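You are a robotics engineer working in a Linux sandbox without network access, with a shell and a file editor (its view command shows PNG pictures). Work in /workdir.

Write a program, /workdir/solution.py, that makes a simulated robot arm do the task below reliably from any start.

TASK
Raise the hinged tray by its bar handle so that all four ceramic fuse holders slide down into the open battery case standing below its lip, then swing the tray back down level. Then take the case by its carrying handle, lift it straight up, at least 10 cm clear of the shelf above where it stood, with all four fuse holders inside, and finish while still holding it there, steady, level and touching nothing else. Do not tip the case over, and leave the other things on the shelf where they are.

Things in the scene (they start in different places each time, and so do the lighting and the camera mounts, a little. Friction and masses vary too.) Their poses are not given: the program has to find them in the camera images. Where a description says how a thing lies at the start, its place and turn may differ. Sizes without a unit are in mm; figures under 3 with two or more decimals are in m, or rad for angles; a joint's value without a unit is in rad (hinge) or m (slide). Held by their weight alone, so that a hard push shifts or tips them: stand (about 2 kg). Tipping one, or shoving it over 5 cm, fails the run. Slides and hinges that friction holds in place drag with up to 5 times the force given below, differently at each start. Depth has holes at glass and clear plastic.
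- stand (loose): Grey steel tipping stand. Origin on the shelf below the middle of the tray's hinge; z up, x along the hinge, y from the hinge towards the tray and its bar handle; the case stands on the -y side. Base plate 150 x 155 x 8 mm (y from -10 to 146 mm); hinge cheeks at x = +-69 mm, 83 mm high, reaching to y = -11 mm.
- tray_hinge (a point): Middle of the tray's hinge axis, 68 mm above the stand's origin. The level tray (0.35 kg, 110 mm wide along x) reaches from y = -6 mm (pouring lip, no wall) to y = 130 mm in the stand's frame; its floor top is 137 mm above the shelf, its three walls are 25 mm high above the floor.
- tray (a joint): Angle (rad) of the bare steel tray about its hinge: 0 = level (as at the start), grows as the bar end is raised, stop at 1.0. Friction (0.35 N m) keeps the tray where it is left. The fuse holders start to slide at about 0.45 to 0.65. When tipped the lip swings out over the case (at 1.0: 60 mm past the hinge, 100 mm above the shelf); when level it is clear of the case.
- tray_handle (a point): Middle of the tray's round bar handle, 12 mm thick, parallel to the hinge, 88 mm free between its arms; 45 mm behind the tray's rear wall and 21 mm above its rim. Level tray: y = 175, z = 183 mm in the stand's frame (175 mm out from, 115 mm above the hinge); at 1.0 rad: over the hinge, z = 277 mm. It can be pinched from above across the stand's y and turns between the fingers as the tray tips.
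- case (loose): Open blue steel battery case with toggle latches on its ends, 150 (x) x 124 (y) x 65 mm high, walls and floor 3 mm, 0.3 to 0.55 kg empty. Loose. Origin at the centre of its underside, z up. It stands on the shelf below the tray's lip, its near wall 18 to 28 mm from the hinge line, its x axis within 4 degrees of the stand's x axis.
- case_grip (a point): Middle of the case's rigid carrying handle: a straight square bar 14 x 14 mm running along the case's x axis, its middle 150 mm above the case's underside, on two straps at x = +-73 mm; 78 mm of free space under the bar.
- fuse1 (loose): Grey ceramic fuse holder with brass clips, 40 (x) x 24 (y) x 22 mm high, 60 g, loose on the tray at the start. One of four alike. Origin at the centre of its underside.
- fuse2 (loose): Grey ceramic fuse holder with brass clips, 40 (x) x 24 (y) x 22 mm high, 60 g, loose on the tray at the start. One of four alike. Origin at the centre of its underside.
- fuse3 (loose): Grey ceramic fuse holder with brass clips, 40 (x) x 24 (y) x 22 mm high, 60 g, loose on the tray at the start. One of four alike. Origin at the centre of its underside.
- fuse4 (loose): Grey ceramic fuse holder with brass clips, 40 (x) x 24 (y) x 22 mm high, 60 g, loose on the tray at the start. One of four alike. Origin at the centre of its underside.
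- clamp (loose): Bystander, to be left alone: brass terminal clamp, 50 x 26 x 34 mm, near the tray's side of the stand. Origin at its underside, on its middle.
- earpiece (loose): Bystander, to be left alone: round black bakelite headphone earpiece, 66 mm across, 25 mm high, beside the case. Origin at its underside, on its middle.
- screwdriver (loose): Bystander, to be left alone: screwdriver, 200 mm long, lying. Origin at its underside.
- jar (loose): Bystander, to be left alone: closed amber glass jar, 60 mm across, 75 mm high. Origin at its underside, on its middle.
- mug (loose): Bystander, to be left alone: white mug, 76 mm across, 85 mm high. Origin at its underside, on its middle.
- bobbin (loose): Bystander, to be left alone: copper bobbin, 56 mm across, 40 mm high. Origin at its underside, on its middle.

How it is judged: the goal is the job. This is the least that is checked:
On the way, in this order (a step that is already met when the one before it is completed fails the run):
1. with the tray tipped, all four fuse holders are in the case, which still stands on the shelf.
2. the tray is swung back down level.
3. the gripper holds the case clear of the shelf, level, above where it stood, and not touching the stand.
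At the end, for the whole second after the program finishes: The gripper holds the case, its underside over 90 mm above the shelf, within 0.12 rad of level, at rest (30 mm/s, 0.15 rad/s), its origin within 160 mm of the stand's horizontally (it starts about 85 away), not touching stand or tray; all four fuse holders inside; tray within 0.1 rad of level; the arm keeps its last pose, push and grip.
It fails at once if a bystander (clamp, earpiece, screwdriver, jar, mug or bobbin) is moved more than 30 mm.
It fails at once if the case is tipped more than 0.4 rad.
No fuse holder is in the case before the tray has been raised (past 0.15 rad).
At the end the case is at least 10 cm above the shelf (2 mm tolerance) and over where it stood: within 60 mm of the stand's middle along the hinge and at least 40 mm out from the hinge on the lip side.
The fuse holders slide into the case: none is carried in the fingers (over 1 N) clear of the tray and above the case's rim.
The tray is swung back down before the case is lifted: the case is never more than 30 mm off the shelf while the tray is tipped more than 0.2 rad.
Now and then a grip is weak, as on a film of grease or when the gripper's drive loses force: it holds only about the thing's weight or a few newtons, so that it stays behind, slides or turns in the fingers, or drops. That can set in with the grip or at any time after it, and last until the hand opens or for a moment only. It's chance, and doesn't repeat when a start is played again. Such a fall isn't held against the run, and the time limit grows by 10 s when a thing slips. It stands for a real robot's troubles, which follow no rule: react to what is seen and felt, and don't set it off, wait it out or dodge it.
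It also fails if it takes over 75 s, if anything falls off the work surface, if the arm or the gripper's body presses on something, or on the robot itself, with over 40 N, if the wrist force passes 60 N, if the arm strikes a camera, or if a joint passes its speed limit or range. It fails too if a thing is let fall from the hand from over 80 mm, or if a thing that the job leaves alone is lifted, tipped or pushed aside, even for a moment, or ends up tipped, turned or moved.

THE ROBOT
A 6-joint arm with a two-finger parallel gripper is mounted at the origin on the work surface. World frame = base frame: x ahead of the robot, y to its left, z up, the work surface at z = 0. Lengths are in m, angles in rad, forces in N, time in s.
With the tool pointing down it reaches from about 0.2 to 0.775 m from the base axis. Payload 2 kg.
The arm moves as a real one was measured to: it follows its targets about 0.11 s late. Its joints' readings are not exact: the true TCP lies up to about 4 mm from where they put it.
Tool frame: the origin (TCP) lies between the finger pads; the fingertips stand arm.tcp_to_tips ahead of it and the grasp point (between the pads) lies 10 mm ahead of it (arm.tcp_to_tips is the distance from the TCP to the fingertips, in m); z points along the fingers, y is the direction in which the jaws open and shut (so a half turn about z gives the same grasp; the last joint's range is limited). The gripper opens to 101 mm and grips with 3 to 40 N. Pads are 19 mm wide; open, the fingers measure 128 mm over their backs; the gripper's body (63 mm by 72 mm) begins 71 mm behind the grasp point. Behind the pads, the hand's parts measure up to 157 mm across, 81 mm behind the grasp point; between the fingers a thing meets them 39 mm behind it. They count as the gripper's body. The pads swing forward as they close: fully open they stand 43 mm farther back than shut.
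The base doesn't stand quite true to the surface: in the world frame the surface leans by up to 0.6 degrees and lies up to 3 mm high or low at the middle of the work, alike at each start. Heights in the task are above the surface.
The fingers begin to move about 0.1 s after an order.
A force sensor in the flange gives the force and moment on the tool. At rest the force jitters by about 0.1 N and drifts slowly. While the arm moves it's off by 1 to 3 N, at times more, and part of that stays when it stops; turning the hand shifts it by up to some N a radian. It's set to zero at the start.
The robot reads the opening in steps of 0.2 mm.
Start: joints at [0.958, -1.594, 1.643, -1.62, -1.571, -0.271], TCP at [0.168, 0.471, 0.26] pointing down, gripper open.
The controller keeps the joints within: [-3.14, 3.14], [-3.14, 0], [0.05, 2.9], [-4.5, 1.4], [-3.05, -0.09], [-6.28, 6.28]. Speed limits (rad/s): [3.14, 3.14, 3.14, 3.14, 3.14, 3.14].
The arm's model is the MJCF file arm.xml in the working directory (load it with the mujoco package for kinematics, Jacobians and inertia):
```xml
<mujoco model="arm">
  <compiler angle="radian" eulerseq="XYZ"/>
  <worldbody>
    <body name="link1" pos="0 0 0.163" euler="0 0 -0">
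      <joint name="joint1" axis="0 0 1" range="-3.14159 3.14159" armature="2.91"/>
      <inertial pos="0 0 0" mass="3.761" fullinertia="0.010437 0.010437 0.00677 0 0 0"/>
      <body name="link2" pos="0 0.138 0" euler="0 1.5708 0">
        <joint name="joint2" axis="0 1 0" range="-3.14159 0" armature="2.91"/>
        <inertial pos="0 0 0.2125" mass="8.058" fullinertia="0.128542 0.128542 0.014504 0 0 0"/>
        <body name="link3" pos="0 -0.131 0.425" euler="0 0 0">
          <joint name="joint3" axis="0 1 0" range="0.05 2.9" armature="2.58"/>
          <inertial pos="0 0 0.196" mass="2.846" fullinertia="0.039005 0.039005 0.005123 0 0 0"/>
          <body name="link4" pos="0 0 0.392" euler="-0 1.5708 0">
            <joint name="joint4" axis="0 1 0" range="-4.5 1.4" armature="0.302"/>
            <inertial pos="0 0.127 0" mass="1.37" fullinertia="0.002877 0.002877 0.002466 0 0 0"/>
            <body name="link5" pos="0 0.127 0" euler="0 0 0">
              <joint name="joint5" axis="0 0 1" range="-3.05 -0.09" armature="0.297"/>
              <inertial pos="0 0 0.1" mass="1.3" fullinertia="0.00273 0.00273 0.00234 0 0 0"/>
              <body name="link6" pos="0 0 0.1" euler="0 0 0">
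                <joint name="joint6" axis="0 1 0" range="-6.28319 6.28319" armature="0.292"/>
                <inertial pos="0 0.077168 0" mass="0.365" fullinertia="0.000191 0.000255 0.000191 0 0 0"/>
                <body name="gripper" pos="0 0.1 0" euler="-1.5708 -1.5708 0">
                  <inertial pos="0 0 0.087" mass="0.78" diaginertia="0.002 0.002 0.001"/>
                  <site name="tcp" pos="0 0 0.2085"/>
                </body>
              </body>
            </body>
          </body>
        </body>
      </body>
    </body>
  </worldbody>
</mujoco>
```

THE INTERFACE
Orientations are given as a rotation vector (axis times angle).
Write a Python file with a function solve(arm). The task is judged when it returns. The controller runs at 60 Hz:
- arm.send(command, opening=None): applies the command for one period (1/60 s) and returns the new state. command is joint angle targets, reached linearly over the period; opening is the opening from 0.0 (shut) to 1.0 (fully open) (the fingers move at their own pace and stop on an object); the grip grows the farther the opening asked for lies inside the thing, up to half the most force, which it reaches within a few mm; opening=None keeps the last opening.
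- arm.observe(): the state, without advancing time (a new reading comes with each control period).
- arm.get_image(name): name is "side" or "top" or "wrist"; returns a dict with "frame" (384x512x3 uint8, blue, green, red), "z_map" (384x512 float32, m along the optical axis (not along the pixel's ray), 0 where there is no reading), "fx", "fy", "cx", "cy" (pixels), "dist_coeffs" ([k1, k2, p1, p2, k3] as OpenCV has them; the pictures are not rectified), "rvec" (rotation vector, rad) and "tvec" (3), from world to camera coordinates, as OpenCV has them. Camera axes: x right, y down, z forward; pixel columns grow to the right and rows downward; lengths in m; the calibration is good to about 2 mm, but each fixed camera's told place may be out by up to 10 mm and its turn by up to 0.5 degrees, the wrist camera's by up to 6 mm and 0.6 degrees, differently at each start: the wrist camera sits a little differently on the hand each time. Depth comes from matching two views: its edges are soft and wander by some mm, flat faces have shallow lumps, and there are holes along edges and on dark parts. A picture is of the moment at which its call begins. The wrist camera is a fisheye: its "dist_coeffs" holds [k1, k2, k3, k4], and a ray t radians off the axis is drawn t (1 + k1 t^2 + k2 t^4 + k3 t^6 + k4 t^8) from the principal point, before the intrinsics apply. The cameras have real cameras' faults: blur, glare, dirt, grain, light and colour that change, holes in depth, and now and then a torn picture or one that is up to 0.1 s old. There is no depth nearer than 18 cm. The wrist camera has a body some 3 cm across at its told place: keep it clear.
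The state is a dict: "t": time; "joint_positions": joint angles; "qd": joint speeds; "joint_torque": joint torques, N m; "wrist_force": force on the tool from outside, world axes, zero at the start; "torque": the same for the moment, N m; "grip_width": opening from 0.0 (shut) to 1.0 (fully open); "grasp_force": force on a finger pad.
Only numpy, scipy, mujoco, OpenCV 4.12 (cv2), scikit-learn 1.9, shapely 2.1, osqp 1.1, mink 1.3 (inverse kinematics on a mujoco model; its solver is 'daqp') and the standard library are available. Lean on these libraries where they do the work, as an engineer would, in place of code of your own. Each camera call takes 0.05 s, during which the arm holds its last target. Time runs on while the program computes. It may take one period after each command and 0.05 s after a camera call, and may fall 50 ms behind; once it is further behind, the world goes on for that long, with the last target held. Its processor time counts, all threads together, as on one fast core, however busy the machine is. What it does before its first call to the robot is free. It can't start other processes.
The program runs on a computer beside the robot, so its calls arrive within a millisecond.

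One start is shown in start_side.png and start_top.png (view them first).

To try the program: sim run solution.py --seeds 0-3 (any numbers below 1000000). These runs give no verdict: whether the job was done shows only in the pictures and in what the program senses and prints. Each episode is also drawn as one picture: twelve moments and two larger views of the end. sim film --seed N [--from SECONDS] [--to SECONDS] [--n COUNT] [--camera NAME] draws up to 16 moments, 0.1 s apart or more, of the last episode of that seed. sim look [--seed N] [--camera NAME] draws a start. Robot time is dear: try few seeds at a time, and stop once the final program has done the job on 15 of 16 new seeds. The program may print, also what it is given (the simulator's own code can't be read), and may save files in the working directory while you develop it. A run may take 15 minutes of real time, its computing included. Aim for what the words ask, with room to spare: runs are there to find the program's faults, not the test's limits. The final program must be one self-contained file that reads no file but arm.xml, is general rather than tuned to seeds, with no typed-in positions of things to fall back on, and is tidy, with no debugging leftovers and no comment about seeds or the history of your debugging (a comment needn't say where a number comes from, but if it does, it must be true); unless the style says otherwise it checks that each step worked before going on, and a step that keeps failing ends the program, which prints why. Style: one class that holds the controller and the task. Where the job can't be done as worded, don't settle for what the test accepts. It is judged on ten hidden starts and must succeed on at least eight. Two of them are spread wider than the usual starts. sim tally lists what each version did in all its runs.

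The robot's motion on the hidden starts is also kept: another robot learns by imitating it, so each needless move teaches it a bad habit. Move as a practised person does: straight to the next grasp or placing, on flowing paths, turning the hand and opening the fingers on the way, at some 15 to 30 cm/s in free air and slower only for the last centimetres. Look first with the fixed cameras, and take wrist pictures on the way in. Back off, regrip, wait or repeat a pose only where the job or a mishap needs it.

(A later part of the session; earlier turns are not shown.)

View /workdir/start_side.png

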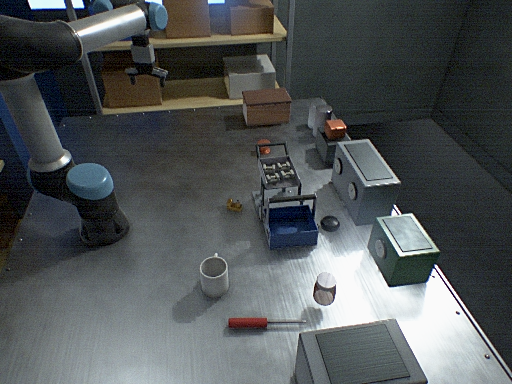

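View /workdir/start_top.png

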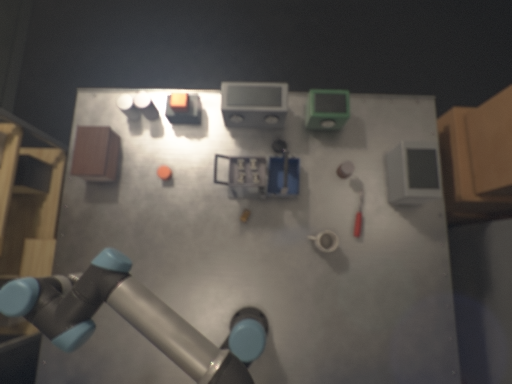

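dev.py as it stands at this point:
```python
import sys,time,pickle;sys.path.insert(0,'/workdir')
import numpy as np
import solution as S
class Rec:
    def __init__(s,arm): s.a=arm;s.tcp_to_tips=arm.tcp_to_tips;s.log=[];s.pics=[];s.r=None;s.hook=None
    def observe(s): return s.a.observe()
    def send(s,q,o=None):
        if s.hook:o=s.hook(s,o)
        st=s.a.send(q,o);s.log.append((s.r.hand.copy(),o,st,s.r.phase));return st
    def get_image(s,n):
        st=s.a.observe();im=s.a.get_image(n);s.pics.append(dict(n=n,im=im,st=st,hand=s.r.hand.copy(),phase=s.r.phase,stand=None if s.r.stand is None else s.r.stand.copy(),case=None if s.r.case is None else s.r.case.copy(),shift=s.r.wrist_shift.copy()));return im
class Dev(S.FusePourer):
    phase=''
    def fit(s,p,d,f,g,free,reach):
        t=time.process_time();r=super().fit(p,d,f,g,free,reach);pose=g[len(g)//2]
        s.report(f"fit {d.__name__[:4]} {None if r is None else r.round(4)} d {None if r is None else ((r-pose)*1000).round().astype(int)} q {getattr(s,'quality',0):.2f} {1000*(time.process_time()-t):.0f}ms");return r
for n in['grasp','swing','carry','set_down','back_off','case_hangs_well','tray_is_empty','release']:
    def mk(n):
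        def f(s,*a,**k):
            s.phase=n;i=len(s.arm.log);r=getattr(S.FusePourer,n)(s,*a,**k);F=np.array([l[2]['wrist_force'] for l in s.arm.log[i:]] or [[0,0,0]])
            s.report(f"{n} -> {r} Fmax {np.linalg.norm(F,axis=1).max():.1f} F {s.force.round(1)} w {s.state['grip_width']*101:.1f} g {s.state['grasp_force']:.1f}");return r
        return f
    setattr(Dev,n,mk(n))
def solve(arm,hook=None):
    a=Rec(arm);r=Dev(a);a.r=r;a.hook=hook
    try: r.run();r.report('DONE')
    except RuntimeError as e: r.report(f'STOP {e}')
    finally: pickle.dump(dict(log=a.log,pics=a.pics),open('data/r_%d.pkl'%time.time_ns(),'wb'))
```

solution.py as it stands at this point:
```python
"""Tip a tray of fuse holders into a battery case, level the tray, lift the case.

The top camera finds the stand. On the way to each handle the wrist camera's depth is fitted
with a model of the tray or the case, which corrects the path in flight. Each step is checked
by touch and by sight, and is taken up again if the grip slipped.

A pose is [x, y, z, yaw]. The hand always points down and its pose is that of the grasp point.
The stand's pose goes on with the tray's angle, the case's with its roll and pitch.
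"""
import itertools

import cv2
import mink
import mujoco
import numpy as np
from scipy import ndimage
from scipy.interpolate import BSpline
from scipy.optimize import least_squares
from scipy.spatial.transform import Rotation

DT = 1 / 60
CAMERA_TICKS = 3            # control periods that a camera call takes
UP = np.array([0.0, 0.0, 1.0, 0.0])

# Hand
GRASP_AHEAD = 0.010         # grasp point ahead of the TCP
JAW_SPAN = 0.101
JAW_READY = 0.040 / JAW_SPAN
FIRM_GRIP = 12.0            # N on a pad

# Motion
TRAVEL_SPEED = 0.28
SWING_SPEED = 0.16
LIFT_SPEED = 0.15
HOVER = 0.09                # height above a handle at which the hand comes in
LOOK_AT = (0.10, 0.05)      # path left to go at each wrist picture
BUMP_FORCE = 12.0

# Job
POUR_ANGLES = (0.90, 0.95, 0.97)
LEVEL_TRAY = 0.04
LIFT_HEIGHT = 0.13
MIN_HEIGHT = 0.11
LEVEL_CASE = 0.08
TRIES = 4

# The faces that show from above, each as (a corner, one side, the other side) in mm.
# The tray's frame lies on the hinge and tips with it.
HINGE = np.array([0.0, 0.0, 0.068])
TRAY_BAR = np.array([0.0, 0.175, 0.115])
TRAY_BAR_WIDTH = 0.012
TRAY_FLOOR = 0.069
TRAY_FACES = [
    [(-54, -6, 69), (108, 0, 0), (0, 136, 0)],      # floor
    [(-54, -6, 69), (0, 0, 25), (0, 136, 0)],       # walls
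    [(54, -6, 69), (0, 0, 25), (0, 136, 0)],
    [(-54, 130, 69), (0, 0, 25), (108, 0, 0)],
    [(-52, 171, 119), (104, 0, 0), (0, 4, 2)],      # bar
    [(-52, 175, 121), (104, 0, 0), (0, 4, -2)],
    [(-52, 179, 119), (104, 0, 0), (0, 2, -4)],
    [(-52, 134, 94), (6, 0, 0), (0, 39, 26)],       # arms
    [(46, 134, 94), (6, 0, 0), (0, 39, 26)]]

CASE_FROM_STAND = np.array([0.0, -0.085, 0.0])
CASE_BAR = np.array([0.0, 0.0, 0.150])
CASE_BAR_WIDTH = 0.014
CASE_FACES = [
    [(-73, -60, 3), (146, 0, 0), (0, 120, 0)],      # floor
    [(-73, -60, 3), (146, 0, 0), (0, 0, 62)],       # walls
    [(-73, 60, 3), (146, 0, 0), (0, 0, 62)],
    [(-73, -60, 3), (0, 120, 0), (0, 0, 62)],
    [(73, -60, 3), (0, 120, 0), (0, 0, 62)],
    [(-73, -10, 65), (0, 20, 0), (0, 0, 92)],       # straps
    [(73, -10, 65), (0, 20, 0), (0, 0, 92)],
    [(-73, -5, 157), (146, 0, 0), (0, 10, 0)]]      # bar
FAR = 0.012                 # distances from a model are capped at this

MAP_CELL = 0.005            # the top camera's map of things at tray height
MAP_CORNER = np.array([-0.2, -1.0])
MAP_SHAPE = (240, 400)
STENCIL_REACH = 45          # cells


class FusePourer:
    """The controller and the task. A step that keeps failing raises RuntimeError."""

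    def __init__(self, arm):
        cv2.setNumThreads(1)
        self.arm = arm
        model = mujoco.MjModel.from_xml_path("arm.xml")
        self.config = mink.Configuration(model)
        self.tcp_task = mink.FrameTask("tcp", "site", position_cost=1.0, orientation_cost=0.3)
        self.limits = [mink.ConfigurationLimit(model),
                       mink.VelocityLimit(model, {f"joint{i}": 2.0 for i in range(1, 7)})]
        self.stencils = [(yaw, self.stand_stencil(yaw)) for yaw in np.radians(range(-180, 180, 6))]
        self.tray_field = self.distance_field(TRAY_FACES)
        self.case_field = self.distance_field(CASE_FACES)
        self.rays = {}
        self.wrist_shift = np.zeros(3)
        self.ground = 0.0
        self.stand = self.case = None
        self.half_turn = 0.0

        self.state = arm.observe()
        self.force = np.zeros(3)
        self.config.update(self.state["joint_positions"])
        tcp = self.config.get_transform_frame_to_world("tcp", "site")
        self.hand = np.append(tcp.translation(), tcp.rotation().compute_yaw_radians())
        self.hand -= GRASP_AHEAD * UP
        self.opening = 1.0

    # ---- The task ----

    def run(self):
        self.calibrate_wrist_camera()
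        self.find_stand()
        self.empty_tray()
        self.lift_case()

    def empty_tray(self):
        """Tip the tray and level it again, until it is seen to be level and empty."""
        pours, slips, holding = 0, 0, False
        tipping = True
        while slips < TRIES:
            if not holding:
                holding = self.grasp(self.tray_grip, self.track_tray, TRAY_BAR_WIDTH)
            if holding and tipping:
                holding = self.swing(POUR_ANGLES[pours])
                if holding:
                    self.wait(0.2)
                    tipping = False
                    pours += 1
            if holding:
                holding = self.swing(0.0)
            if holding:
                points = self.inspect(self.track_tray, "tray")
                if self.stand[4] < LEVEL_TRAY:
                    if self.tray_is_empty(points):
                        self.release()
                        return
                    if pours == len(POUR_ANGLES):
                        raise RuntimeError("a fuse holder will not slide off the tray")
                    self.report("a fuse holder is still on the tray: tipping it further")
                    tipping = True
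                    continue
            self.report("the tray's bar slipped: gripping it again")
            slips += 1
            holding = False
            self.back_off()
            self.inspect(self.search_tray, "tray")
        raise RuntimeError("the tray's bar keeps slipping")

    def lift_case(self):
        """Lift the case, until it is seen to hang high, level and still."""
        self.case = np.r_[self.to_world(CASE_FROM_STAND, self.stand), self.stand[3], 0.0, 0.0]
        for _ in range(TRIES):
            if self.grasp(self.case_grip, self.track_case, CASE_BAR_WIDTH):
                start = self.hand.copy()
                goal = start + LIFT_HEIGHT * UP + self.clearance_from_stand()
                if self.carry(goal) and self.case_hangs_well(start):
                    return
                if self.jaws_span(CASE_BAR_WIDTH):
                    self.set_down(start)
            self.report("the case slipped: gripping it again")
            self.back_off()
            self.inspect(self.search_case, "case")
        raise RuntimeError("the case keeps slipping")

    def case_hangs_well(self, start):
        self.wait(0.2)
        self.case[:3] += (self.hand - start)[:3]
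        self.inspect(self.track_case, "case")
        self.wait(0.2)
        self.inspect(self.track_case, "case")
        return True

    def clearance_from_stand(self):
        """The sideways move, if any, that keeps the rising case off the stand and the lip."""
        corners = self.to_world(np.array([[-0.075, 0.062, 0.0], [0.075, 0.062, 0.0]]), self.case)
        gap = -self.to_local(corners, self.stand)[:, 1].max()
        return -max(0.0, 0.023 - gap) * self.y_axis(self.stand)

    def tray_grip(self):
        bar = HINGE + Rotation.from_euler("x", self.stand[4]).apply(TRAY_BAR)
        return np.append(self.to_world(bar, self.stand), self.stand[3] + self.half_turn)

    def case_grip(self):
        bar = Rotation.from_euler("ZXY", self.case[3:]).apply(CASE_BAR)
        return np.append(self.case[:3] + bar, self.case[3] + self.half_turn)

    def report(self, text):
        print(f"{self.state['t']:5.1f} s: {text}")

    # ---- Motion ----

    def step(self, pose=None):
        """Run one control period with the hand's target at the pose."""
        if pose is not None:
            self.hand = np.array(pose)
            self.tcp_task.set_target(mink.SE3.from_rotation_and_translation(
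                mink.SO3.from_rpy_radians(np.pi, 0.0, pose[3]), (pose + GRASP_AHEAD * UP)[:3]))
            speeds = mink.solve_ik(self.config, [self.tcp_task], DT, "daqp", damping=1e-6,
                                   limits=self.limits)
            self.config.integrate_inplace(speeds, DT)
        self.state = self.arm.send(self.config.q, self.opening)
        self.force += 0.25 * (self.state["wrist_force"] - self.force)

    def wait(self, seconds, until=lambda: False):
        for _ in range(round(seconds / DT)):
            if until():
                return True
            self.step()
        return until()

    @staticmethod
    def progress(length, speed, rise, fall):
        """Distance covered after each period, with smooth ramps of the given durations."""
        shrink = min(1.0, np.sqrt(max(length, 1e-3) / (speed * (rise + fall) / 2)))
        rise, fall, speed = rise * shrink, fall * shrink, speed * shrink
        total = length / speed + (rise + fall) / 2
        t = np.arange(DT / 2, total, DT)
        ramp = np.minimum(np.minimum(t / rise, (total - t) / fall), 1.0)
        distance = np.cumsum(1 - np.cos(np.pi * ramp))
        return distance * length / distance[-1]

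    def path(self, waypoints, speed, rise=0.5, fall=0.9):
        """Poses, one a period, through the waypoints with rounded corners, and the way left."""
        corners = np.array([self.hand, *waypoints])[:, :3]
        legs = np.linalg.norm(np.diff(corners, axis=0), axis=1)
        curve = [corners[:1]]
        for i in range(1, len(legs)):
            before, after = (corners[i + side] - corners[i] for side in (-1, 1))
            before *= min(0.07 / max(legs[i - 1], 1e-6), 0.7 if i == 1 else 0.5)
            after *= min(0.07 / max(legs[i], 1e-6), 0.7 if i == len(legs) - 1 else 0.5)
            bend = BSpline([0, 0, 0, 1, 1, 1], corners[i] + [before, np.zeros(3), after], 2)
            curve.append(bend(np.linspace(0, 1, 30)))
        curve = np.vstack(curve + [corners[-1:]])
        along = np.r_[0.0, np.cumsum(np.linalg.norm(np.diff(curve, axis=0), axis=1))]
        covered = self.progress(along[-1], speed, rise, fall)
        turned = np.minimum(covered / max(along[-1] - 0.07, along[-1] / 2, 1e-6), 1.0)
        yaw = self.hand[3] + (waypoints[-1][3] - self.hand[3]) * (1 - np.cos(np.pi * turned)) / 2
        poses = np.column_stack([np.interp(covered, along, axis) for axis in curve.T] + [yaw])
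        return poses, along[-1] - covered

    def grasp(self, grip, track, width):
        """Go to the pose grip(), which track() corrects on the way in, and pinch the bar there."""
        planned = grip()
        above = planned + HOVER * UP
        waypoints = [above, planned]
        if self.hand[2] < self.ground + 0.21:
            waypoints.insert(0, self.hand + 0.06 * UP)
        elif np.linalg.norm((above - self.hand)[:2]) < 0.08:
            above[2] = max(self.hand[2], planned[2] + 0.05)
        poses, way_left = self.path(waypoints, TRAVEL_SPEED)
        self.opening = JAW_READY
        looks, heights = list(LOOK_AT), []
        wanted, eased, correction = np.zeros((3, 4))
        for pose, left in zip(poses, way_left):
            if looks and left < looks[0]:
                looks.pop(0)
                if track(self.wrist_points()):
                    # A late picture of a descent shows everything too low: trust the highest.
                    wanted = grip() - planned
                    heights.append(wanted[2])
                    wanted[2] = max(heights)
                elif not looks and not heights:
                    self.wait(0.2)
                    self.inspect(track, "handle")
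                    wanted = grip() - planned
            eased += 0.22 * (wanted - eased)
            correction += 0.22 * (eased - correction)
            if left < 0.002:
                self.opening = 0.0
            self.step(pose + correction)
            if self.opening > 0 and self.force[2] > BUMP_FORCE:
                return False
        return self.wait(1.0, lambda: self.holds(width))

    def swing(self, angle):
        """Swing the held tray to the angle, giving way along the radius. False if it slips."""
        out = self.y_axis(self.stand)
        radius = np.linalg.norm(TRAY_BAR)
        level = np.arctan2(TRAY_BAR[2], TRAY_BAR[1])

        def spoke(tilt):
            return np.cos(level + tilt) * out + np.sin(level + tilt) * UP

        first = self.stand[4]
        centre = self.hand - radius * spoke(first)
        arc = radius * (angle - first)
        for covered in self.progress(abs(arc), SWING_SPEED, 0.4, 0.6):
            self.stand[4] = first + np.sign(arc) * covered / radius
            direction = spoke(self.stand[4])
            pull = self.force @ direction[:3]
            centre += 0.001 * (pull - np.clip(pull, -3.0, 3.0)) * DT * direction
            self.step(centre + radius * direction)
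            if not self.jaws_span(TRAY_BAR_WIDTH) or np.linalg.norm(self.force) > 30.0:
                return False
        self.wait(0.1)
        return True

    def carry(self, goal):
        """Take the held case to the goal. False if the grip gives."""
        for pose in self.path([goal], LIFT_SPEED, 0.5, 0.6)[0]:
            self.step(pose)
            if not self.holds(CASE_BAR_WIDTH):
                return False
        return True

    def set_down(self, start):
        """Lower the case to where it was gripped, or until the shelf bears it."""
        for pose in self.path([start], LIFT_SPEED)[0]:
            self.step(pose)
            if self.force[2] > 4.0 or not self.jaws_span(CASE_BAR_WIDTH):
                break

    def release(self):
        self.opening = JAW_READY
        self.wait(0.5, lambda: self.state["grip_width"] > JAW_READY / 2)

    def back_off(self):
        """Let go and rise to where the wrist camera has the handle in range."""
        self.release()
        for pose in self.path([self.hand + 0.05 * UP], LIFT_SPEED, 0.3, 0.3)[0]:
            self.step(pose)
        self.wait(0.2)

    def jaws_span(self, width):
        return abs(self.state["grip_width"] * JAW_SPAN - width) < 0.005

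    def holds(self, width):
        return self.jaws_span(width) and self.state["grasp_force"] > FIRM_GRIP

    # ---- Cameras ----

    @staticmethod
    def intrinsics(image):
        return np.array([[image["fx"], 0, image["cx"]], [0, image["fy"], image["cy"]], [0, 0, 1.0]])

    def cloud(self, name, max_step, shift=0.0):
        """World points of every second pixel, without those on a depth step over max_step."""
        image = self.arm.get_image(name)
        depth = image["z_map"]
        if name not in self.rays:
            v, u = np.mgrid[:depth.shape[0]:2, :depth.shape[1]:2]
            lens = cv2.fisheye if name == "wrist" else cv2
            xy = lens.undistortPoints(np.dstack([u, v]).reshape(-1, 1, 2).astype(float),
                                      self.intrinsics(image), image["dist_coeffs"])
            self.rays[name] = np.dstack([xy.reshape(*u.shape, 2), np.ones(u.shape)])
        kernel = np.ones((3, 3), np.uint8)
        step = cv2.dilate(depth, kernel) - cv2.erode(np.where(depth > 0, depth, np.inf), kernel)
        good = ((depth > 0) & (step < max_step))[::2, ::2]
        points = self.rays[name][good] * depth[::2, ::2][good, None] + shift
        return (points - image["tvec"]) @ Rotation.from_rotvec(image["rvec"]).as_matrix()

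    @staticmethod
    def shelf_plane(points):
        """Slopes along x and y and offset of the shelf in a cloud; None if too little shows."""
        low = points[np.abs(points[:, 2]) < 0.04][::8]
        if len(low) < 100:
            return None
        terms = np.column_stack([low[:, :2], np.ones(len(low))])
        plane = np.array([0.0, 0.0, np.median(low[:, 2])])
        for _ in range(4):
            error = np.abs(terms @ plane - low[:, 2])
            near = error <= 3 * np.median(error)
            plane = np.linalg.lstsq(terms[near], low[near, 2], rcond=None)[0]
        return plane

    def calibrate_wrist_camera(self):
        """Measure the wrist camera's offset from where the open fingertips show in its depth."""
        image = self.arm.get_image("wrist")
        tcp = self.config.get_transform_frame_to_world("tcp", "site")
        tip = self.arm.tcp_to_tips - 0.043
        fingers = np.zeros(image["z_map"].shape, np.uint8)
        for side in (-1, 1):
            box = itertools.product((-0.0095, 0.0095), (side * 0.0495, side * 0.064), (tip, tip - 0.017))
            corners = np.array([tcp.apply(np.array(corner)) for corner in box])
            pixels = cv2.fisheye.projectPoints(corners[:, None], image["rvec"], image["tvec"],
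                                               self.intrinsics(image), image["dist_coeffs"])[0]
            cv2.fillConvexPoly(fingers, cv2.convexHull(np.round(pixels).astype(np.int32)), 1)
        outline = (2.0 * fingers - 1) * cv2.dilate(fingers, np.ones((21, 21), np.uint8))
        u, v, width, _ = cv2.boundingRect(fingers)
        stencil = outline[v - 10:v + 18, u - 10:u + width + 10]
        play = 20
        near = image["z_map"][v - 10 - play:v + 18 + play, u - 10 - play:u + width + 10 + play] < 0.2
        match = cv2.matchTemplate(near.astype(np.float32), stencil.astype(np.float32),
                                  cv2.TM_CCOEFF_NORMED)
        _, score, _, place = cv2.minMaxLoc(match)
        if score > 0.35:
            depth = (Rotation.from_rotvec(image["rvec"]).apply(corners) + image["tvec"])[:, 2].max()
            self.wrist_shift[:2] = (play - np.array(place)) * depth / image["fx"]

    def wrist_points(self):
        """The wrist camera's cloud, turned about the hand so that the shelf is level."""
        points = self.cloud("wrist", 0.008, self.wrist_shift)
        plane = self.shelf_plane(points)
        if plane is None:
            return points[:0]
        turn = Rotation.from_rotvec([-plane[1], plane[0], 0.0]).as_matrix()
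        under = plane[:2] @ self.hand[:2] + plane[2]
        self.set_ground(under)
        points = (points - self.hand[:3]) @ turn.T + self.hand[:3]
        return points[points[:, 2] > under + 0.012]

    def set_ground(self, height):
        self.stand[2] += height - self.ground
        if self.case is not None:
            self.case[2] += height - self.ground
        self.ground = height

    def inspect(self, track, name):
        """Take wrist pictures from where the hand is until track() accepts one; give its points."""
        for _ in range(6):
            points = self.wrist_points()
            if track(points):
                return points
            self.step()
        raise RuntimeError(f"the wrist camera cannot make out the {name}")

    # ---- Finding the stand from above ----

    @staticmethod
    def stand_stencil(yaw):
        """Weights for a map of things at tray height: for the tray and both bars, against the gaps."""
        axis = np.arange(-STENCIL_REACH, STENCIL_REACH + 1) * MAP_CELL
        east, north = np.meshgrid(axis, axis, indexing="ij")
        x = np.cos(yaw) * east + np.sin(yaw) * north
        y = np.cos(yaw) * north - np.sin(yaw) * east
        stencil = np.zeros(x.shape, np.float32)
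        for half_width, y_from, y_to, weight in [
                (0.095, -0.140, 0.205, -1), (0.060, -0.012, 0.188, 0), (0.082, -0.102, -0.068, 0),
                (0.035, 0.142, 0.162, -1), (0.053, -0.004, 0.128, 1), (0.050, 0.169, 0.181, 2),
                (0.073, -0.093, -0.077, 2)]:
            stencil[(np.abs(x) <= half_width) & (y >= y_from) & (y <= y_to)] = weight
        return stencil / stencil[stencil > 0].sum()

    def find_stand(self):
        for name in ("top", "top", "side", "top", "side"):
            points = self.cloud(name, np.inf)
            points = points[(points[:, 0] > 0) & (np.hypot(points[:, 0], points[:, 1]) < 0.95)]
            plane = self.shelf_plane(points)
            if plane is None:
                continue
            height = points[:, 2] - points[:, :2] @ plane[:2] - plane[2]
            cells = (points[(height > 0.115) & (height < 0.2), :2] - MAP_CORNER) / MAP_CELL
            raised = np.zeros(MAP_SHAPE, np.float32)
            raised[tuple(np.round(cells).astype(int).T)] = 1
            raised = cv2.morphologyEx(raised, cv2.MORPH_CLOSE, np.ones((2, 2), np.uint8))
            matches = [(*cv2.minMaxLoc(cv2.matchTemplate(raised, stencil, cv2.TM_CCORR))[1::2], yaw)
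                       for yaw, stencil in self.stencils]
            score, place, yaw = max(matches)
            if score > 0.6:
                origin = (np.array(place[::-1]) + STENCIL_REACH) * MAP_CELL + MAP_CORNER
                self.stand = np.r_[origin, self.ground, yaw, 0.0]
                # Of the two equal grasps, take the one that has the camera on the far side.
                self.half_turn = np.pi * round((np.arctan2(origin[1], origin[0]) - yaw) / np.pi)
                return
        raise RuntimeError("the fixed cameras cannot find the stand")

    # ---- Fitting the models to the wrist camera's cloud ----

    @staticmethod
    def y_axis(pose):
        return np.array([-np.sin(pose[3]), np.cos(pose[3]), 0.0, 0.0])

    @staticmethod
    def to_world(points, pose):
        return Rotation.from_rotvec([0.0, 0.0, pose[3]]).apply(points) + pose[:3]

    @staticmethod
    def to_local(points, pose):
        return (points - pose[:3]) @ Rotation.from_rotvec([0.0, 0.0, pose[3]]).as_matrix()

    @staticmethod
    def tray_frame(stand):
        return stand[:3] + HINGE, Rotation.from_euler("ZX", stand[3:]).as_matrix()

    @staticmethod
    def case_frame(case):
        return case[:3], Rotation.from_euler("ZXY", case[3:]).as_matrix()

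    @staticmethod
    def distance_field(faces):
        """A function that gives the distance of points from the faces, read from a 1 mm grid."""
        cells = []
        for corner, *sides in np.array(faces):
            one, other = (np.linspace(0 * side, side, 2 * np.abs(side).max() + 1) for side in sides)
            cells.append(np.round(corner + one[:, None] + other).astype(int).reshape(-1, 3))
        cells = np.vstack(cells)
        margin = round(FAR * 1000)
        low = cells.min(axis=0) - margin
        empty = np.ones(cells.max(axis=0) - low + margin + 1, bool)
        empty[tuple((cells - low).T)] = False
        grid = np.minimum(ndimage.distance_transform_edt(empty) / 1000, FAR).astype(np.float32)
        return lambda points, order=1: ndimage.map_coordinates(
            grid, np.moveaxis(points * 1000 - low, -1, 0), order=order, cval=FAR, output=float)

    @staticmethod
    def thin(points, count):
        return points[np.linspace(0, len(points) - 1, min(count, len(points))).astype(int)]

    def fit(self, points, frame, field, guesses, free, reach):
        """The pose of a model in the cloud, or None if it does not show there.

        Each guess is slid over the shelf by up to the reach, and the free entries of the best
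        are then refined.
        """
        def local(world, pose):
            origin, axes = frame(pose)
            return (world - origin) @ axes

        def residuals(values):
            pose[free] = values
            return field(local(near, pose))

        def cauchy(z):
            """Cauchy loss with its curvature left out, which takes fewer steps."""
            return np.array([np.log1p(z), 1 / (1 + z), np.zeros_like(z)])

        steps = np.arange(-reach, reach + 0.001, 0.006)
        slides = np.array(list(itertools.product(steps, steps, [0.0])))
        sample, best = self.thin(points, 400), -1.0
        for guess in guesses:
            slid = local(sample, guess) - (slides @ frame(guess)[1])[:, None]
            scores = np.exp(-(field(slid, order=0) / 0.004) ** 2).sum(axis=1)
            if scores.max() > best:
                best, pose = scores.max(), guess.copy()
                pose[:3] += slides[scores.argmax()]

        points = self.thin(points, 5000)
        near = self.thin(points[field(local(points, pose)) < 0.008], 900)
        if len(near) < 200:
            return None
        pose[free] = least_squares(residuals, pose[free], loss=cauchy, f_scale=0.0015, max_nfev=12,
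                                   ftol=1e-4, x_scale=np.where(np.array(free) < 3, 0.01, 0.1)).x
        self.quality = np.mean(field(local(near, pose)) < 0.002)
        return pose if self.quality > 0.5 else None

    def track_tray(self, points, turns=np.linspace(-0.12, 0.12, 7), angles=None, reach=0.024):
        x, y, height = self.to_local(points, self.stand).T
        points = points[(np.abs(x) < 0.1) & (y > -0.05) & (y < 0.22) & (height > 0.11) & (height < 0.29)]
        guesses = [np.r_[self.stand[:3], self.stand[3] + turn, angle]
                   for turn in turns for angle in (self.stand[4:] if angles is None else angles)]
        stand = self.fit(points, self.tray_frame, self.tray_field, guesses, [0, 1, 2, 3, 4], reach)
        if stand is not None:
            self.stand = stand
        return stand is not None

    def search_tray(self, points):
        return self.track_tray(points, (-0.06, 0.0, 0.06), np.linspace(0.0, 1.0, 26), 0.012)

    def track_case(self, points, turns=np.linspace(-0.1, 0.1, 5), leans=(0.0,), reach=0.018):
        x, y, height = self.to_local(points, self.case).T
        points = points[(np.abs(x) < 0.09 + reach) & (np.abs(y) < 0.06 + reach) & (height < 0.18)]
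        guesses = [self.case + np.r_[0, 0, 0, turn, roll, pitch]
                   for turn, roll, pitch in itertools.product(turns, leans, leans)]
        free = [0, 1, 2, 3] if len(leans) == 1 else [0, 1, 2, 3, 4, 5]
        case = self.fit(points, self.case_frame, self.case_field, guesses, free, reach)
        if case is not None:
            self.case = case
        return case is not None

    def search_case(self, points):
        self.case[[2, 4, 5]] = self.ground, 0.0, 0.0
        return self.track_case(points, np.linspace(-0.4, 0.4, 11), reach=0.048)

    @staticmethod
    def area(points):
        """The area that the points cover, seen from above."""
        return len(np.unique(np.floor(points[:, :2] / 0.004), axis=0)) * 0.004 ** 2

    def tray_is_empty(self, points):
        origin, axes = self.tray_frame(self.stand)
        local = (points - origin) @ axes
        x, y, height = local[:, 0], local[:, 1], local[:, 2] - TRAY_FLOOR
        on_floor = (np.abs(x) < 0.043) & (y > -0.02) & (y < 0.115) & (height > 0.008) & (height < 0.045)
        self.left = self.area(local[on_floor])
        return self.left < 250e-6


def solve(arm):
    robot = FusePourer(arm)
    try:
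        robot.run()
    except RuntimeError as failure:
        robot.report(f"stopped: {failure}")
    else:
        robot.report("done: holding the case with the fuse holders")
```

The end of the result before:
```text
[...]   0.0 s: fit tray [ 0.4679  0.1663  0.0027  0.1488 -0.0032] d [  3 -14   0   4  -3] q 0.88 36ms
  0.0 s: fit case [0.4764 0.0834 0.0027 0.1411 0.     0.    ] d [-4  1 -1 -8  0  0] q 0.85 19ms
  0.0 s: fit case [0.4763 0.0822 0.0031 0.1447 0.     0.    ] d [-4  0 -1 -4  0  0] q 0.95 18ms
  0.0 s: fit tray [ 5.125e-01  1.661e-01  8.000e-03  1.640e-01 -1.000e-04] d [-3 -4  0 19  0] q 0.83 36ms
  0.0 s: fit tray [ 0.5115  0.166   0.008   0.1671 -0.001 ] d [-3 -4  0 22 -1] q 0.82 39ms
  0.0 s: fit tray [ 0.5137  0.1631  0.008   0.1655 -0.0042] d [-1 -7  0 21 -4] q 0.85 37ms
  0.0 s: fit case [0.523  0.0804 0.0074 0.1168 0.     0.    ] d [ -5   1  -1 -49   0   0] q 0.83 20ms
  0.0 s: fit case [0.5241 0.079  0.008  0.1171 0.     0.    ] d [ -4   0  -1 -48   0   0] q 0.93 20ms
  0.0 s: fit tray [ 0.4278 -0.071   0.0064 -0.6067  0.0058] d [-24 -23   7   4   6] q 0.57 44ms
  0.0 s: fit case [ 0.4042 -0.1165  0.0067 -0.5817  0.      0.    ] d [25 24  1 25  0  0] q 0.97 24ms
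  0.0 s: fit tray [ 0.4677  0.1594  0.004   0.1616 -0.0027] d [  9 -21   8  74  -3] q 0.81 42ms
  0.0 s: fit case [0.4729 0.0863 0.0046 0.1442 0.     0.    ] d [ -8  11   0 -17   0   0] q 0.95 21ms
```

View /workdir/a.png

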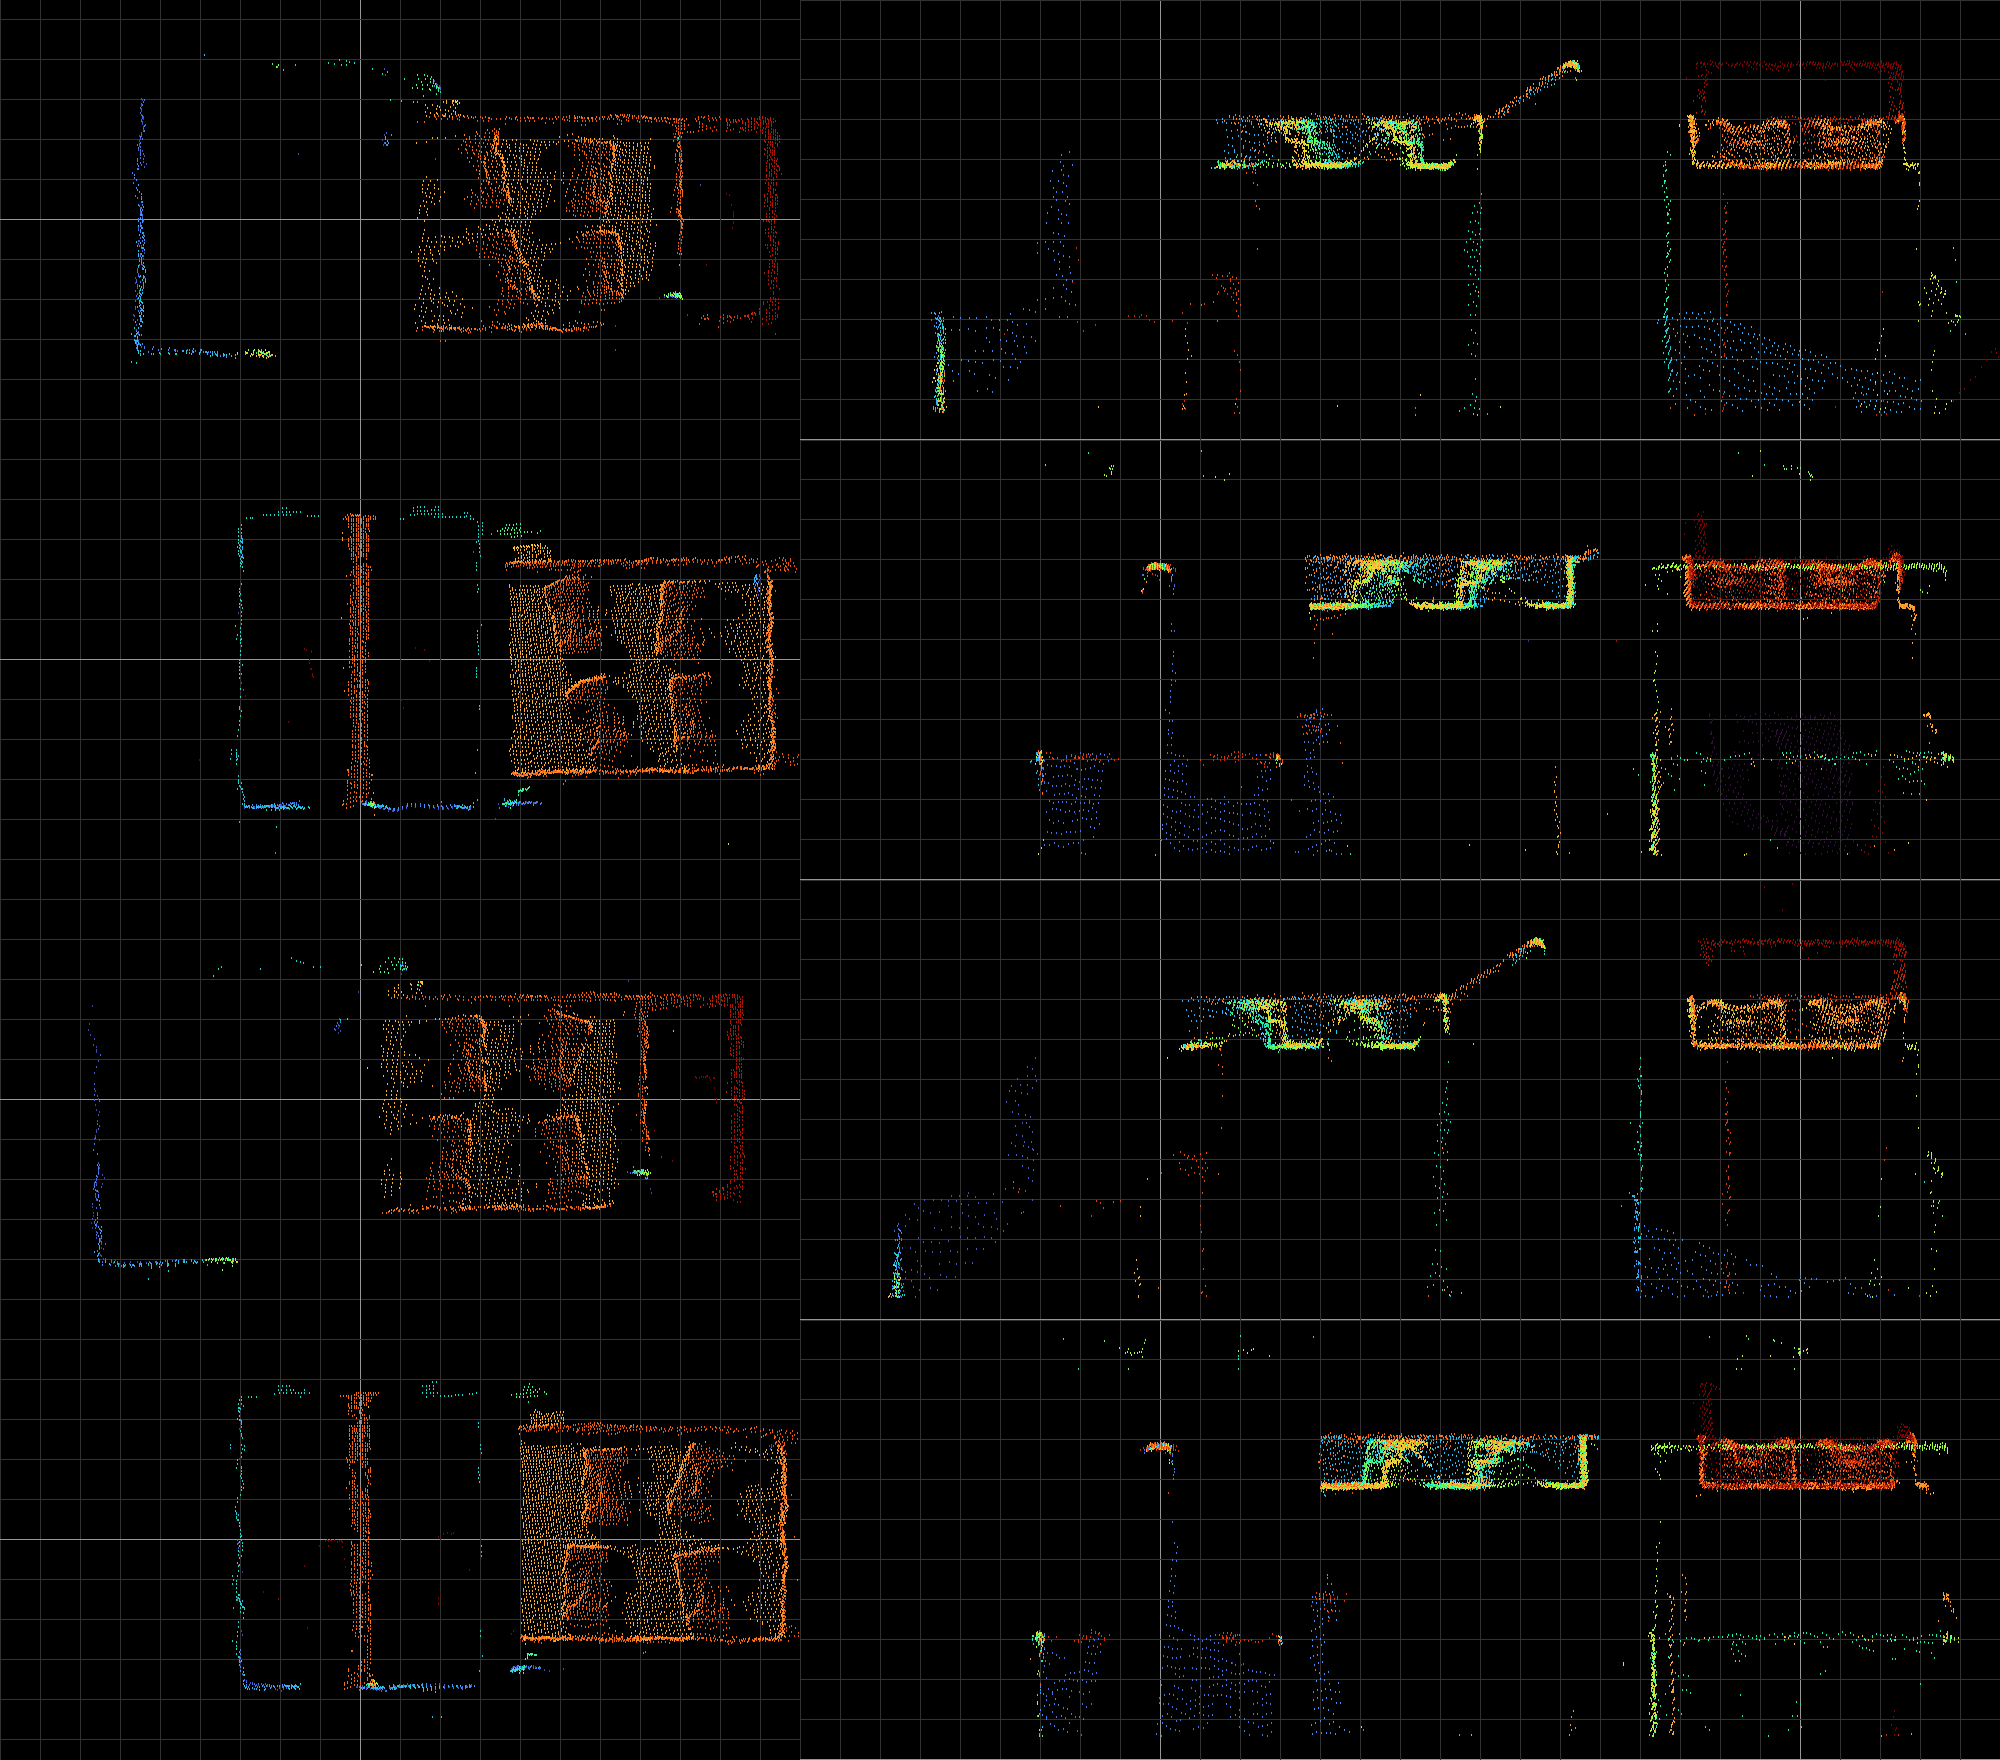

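```bash
cd /workdir; python - <<'E'
s=open('solution.py').read()
s=s.replace('''        sample, best = self.thin(points, 400), -1.0
''','''        # The highest points, which are the handle's, count extra.
        highest = points[np.argsort(-points[:, 2])[:len(points) // 10]]
        sample, best = np.vstack([self.thin(points, 250), self.thin(highest, 100)]), -1.0
''')
s=s.replace('''                if track(self.wrist_points()):
''','''                points = self.wrist_points()
                if track(points) and self.bar_shows(points, grip()):
''')
s=s.replace('''    @staticmethod
    def area''','''    def bar_shows(self, points, grip):
        x, y, height = self.to_local(points, grip).T
        return np.sum((np.abs(x) < 0.04) & (np.hypot(y, height - 0.005) < 0.006)) > 25

    @staticmethod
    def area''')
open('solution.py','w').write(s)
s=open('dev.py').read()
s=s.replace("'release']","'release','bar_shows']")
s=s.replace("    def fit(","    def wait(s,t,*a):\n        r=super().wait(t,*a)\n        if t==.2 and s.phase=='swing' and EXTRA: s.arm.get_image('wrist');s.arm.get_image('side')\n        return r\n    def fit(").replace("class Rec","EXTRA=True\nclass Rec")
open('dev.py','w').write(s)
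E
sim run dev.py --seeds 0-1
```

```text
seed 0: ran (14.73 s)
  peaks (forces smoothed over 0.04 s; joint_speed as a share of its limit): {'wrist_N': 52.12, 'joint_speed': 0.3}
  printed:
      2.1 s: fit tray [ 0.4474 -0.0487  0.0061 -0.6007 -0.0028] d [-8 -9  0 28 -3] q 0.85 36ms
      2.1 s: bar_shows -> True Fmax 0.0 F [ 3.4 -7.   0.5] w 40.1 g 0.0
      2.4 s: fit tray [ 0.4483 -0.049   0.0058 -0.5978 -0.0008] d [1 0 0 3 2] q 0.84 32ms
      2.4 s: bar_shows -> True Fmax 0.0 F [ 3.6 -7.3  0.4] w 40.1 g 0.0
      3.2 s: grasp -> True Fmax 10.3 F [ 4.1 -7.   0.8] w 10.7 g 18.0
      5.0 s: swing -> True Fmax 16.7 F [ 5.  -3.8 -8.4] w 10.5 g 19.2
      6.8 s: swing -> False Fmax 48.5 F [-3.  -4.5 32.6] w 10.5 g 23.4
      6.8 s: the tray's bar slipped: gripping it again
      7.0 s: release -> None Fmax 55.9 F [ -0.5 -10.1  14.4] w 22.0 g 3.5
      7.8 s: back_off -> None Fmax 55.9 F [ 4.  -6.9 -0.8] w 40.1 g 0.0
      7.8 s: fit tray [ 0.4443 -0.0572  0.0055 -0.591   0.0012] d [  -4   -8    0    7 -519] q 0.94 76ms
      7.8 s: fit tray [ 0.4444 -0.0575  0.0055 -0.588   0.0021] d [0 0 0 3 1] q 0.94 36ms
      7.8 s: bar_shows -> True Fmax 0.0 F [ 4.  -6.9 -0.8] w 40.1 g 0.0
      8.0 s: fit tray [ 4.444e-01 -5.760e-02  5.600e-03 -5.917e-01  4.000e-04] d [ 0  0  0 -4 -2] q 0.93 60ms
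      8.0 s: bar_shows -> True Fmax 0.0 F [ 4.2 -7.  -0.8] w 40.1 g 0.0
      8.9 s: grasp -> True Fmax 10.4 F [ 3.1 -7.   1.3] w 10.7 g 17.9
      9.1 s: swing -> True Fmax 8.2 F [ 2.  -7.   3.3] w 10.7 g 17.6
      9.1 s: fit tray [ 4.448e-01 -5.810e-02  5.500e-03 -5.761e-01 -1.000e-04] d [ 0 -1  0 16  0] q 0.93 32ms
      9.1 s: tray_is_empty -> True Fmax 0.0 F [ 2.  -7.   3.3] w 10.7 g 17.6
      9.3 s: release -> None Fmax 8.5 F [ 2.9 -7.2  0.7] w 20.0 g 0.0
     10.5 s: fit case [ 0.3883 -0.1403  0.0047 -0.5857  0.      0.    ] d [-10 -11  -1 -10   0   0] q 0.84 20ms
     10.5 s: bar_shows -> True Fmax 0.0 F [ 4.  -6.7 -0.3] w 40.1 g 0.0
     10.7 s: fit case [ 0.389  -0.1408  0.005  -0.6018  0.      0.    ] d [  1  -1   0 -16   0   0] q 0.93 20ms
     10.7 s: bar_shows -> True Fmax 0.0 F [ 4.4 -8.6  2. ] w 40.1 g 0.0
     11.5 s: grasp -> True Fmax 13.1 F [ 2.7 -9.   1.1] w 13.3 g 17.5
     12.9 s: carry -> True Fmax 12.4 F [ 3.4 -7.9 -5.5] w 13.3 g 17.8
     13.1 s: fit case [ 0.39   -0.1392  0.1351 -0.6033  0.      0.    ] d [ 1  2  0 -2  0  0] q 0.95 20ms
     13.4 s: fit case [ 0.3899 -0.139   0.1352 -0.6036  0.      0.    ] d [0 0 0 0 0 0] q 0.95 20ms
     13.4 s: case_hangs_well -> True Fmax 11.0 F [ 3.9 -8.  -5.8] w 13.3 g 17.8
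     13.4 s: DONE
seed 1: ran (16.78 s)
  peaks (forces smoothed over 0.04 s; joint_speed as a share of its limit): {'wrist_N': 48.97, 'joint_speed': 0.37}
  printed:
      1.3 s: fit tray [ 0.4681  0.168   0.0029  0.1488 -0.0028] d [  8 -17   1  44  -3] q 0.83 32ms
      1.3 s: bar_shows -> True Fmax 0.0 F [-3.6  0.1  0.1] w 40.1 g 0.0
      1.5 s: fit tray [ 0.4688  0.1678  0.0028  0.1565 -0.0007] d [1 0 0 8 2] q 0.84 28ms
      1.5 s: bar_shows -> True Fmax 0.0 F [-2.7  0.3  1. ] w 40.1 g 0.0
      2.3 s: grasp -> True Fmax 9.2 F [-4.  -1.3  2. ] w 10.9 g 17.6
      4.1 s: swing -> True Fmax 9.5 F [-4.6  5.9 -0.9] w 10.7 g 18.1
      6.0 s: swing -> False Fmax 45.1 F [-10.9  -2.3  29.5] w 10.7 g 21.6
      6.0 s: the tray's bar slipped: gripping it again
      6.2 s: release -> None Fmax 52.1 F [-5.  -4.4 15.5] w 20.0 g 2.7
      7.0 s: back_off -> None Fmax 52.1 F [-3.   0.5 -0.3] w 40.1 g 0.0
      7.0 s: fit tray [0.4704 0.1638 0.0025 0.1571 0.0018] d [   2   -4    0    1 -518] q 0.95 76ms
      7.0 s: fit tray [4.705e-01 1.634e-01 2.700e-03 1.587e-01 1.000e-04] d [ 0  0  0  2 -2] q 0.95 24ms
      7.0 s: bar_shows -> True Fmax 0.0 F [-3.   0.5 -0.3] w 40.1 g 0.0
      7.2 s: fit tray [0.4709 0.1638 0.0026 0.162  0.0009] d [0 0 0 3 1] q 0.94 31ms
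      7.2 s: bar_shows -> True Fmax 0.0 F [-3.   0.2 -0.2] w 40.1 g 0.0
      8.1 s: grasp -> True Fmax 12.1 F [-3.7 -3.2  3.7] w 10.9 g 18.1
      8.2 s: swing -> True Fmax 9.3 F [-4.7 -4.2  6.2] w 10.9 g 17.7
      8.2 s: fit tray [ 0.4709  0.1633  0.0027  0.1626 -0.0008] d [ 0  0  0  1 -1] q 0.94 28ms
      8.2 s: tray_is_empty -> True Fmax 0.0 F [-4.7 -4.2  6.2] w 10.9 g 17.7
      8.4 s: release -> None Fmax 10.0 F [-3.9 -0.8  1.8] w 20.0 g 0.0
      9.6 s: fit case [0.4791 0.0684 0.0027 0.1607 0.     0.    ] d [ -5 -11   0  -2   0   0] q 0.91 16ms
      9.6 s: bar_shows -> True Fmax 0.0 F [-4.3  0.6  0.7] w 40.1 g 0.0
      9.9 s: fit case [0.4796 0.0683 0.003  0.1556 0.     0.    ] d [ 0  0  0 -5  0  0] q 0.91 20ms
      9.9 s: bar_shows -> True Fmax 0.0 F [-3.2 -0.7  1.6] w 40.1 g 0.0
     10.7 s: grasp -> True Fmax 8.1 F [-2.9 -1.7  1.5] w 13.3 g 17.9
     11.2 s: carry -> False Fmax 7.1 F [-3.3 -1.6 -2.1] w 11.5 g 5.0
     11.2 s: set_down -> None Fmax 4.6 F [-3.4 -1.9 -1.5] w 7.9 g 0.0
     11.2 s: the case slipped: gripping it again
     11.5 s: release -> None Fmax 4.1 F [-2.9 -0.   0.1] w 22.0 g 0.0
     12.3 s: back_off -> None Fmax 4.5 F [-3.5  0.3 -0. ] w 40.1 g 0.0
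     12.3 s: fit case [0.4789 0.0708 0.0032 0.1577 0.     0.    ] d [-1  2  0  2  0  0] q 0.91 100ms
     12.3 s: fit case [0.4789 0.0708 0.0032 0.1566 0.     0.    ] d [ 0  0  0 -1  0  0] q 0.91 12ms
     12.3 s: bar_shows -> True Fmax 0.0 F [-3.5  0.3 -0. ] w 40.1 g 0.0
     12.8 s: fit case [0.479  0.0708 0.0031 0.162  0.     0.    ] d [0 0 0 5 0 0] q 0.91 16ms
     12.8 s: bar_shows -> True Fmax 0.0 F [-4.2 -0.6  1.8] w 40.1 g 0.0
     13.6 s: grasp -> True Fmax 7.1 F [-2.9 -1.2  2.3] w 13.3 g 17.9
     15.0 s: carry -> True Fmax 8.8 F [-3.7 -0.1 -5.2] w 13.3 g 17.8
     15.2 s: fit case [0.4784 0.0728 0.1326 0.1657 0.     0.    ] d [-1  2 -1  4  0  0] q 0.96 20ms
     15.4 s: fit case [0.4787 0.0729 0.1326 0.1689 0.     0.    ] d [0 0 0 3 0 0] q 0.95 20ms
     15.4 s: case_hangs_well -> True Fmax 7.3 F [-3.4 -0.8 -5.9] w 13.3 g 17.8
     15.4 s: DONE
seed 0 drawn, picture: /workdir/pics/film_21_0.png
seed 1 drawn, picture: /workdir/pics/film_21_1.png
2 run
```

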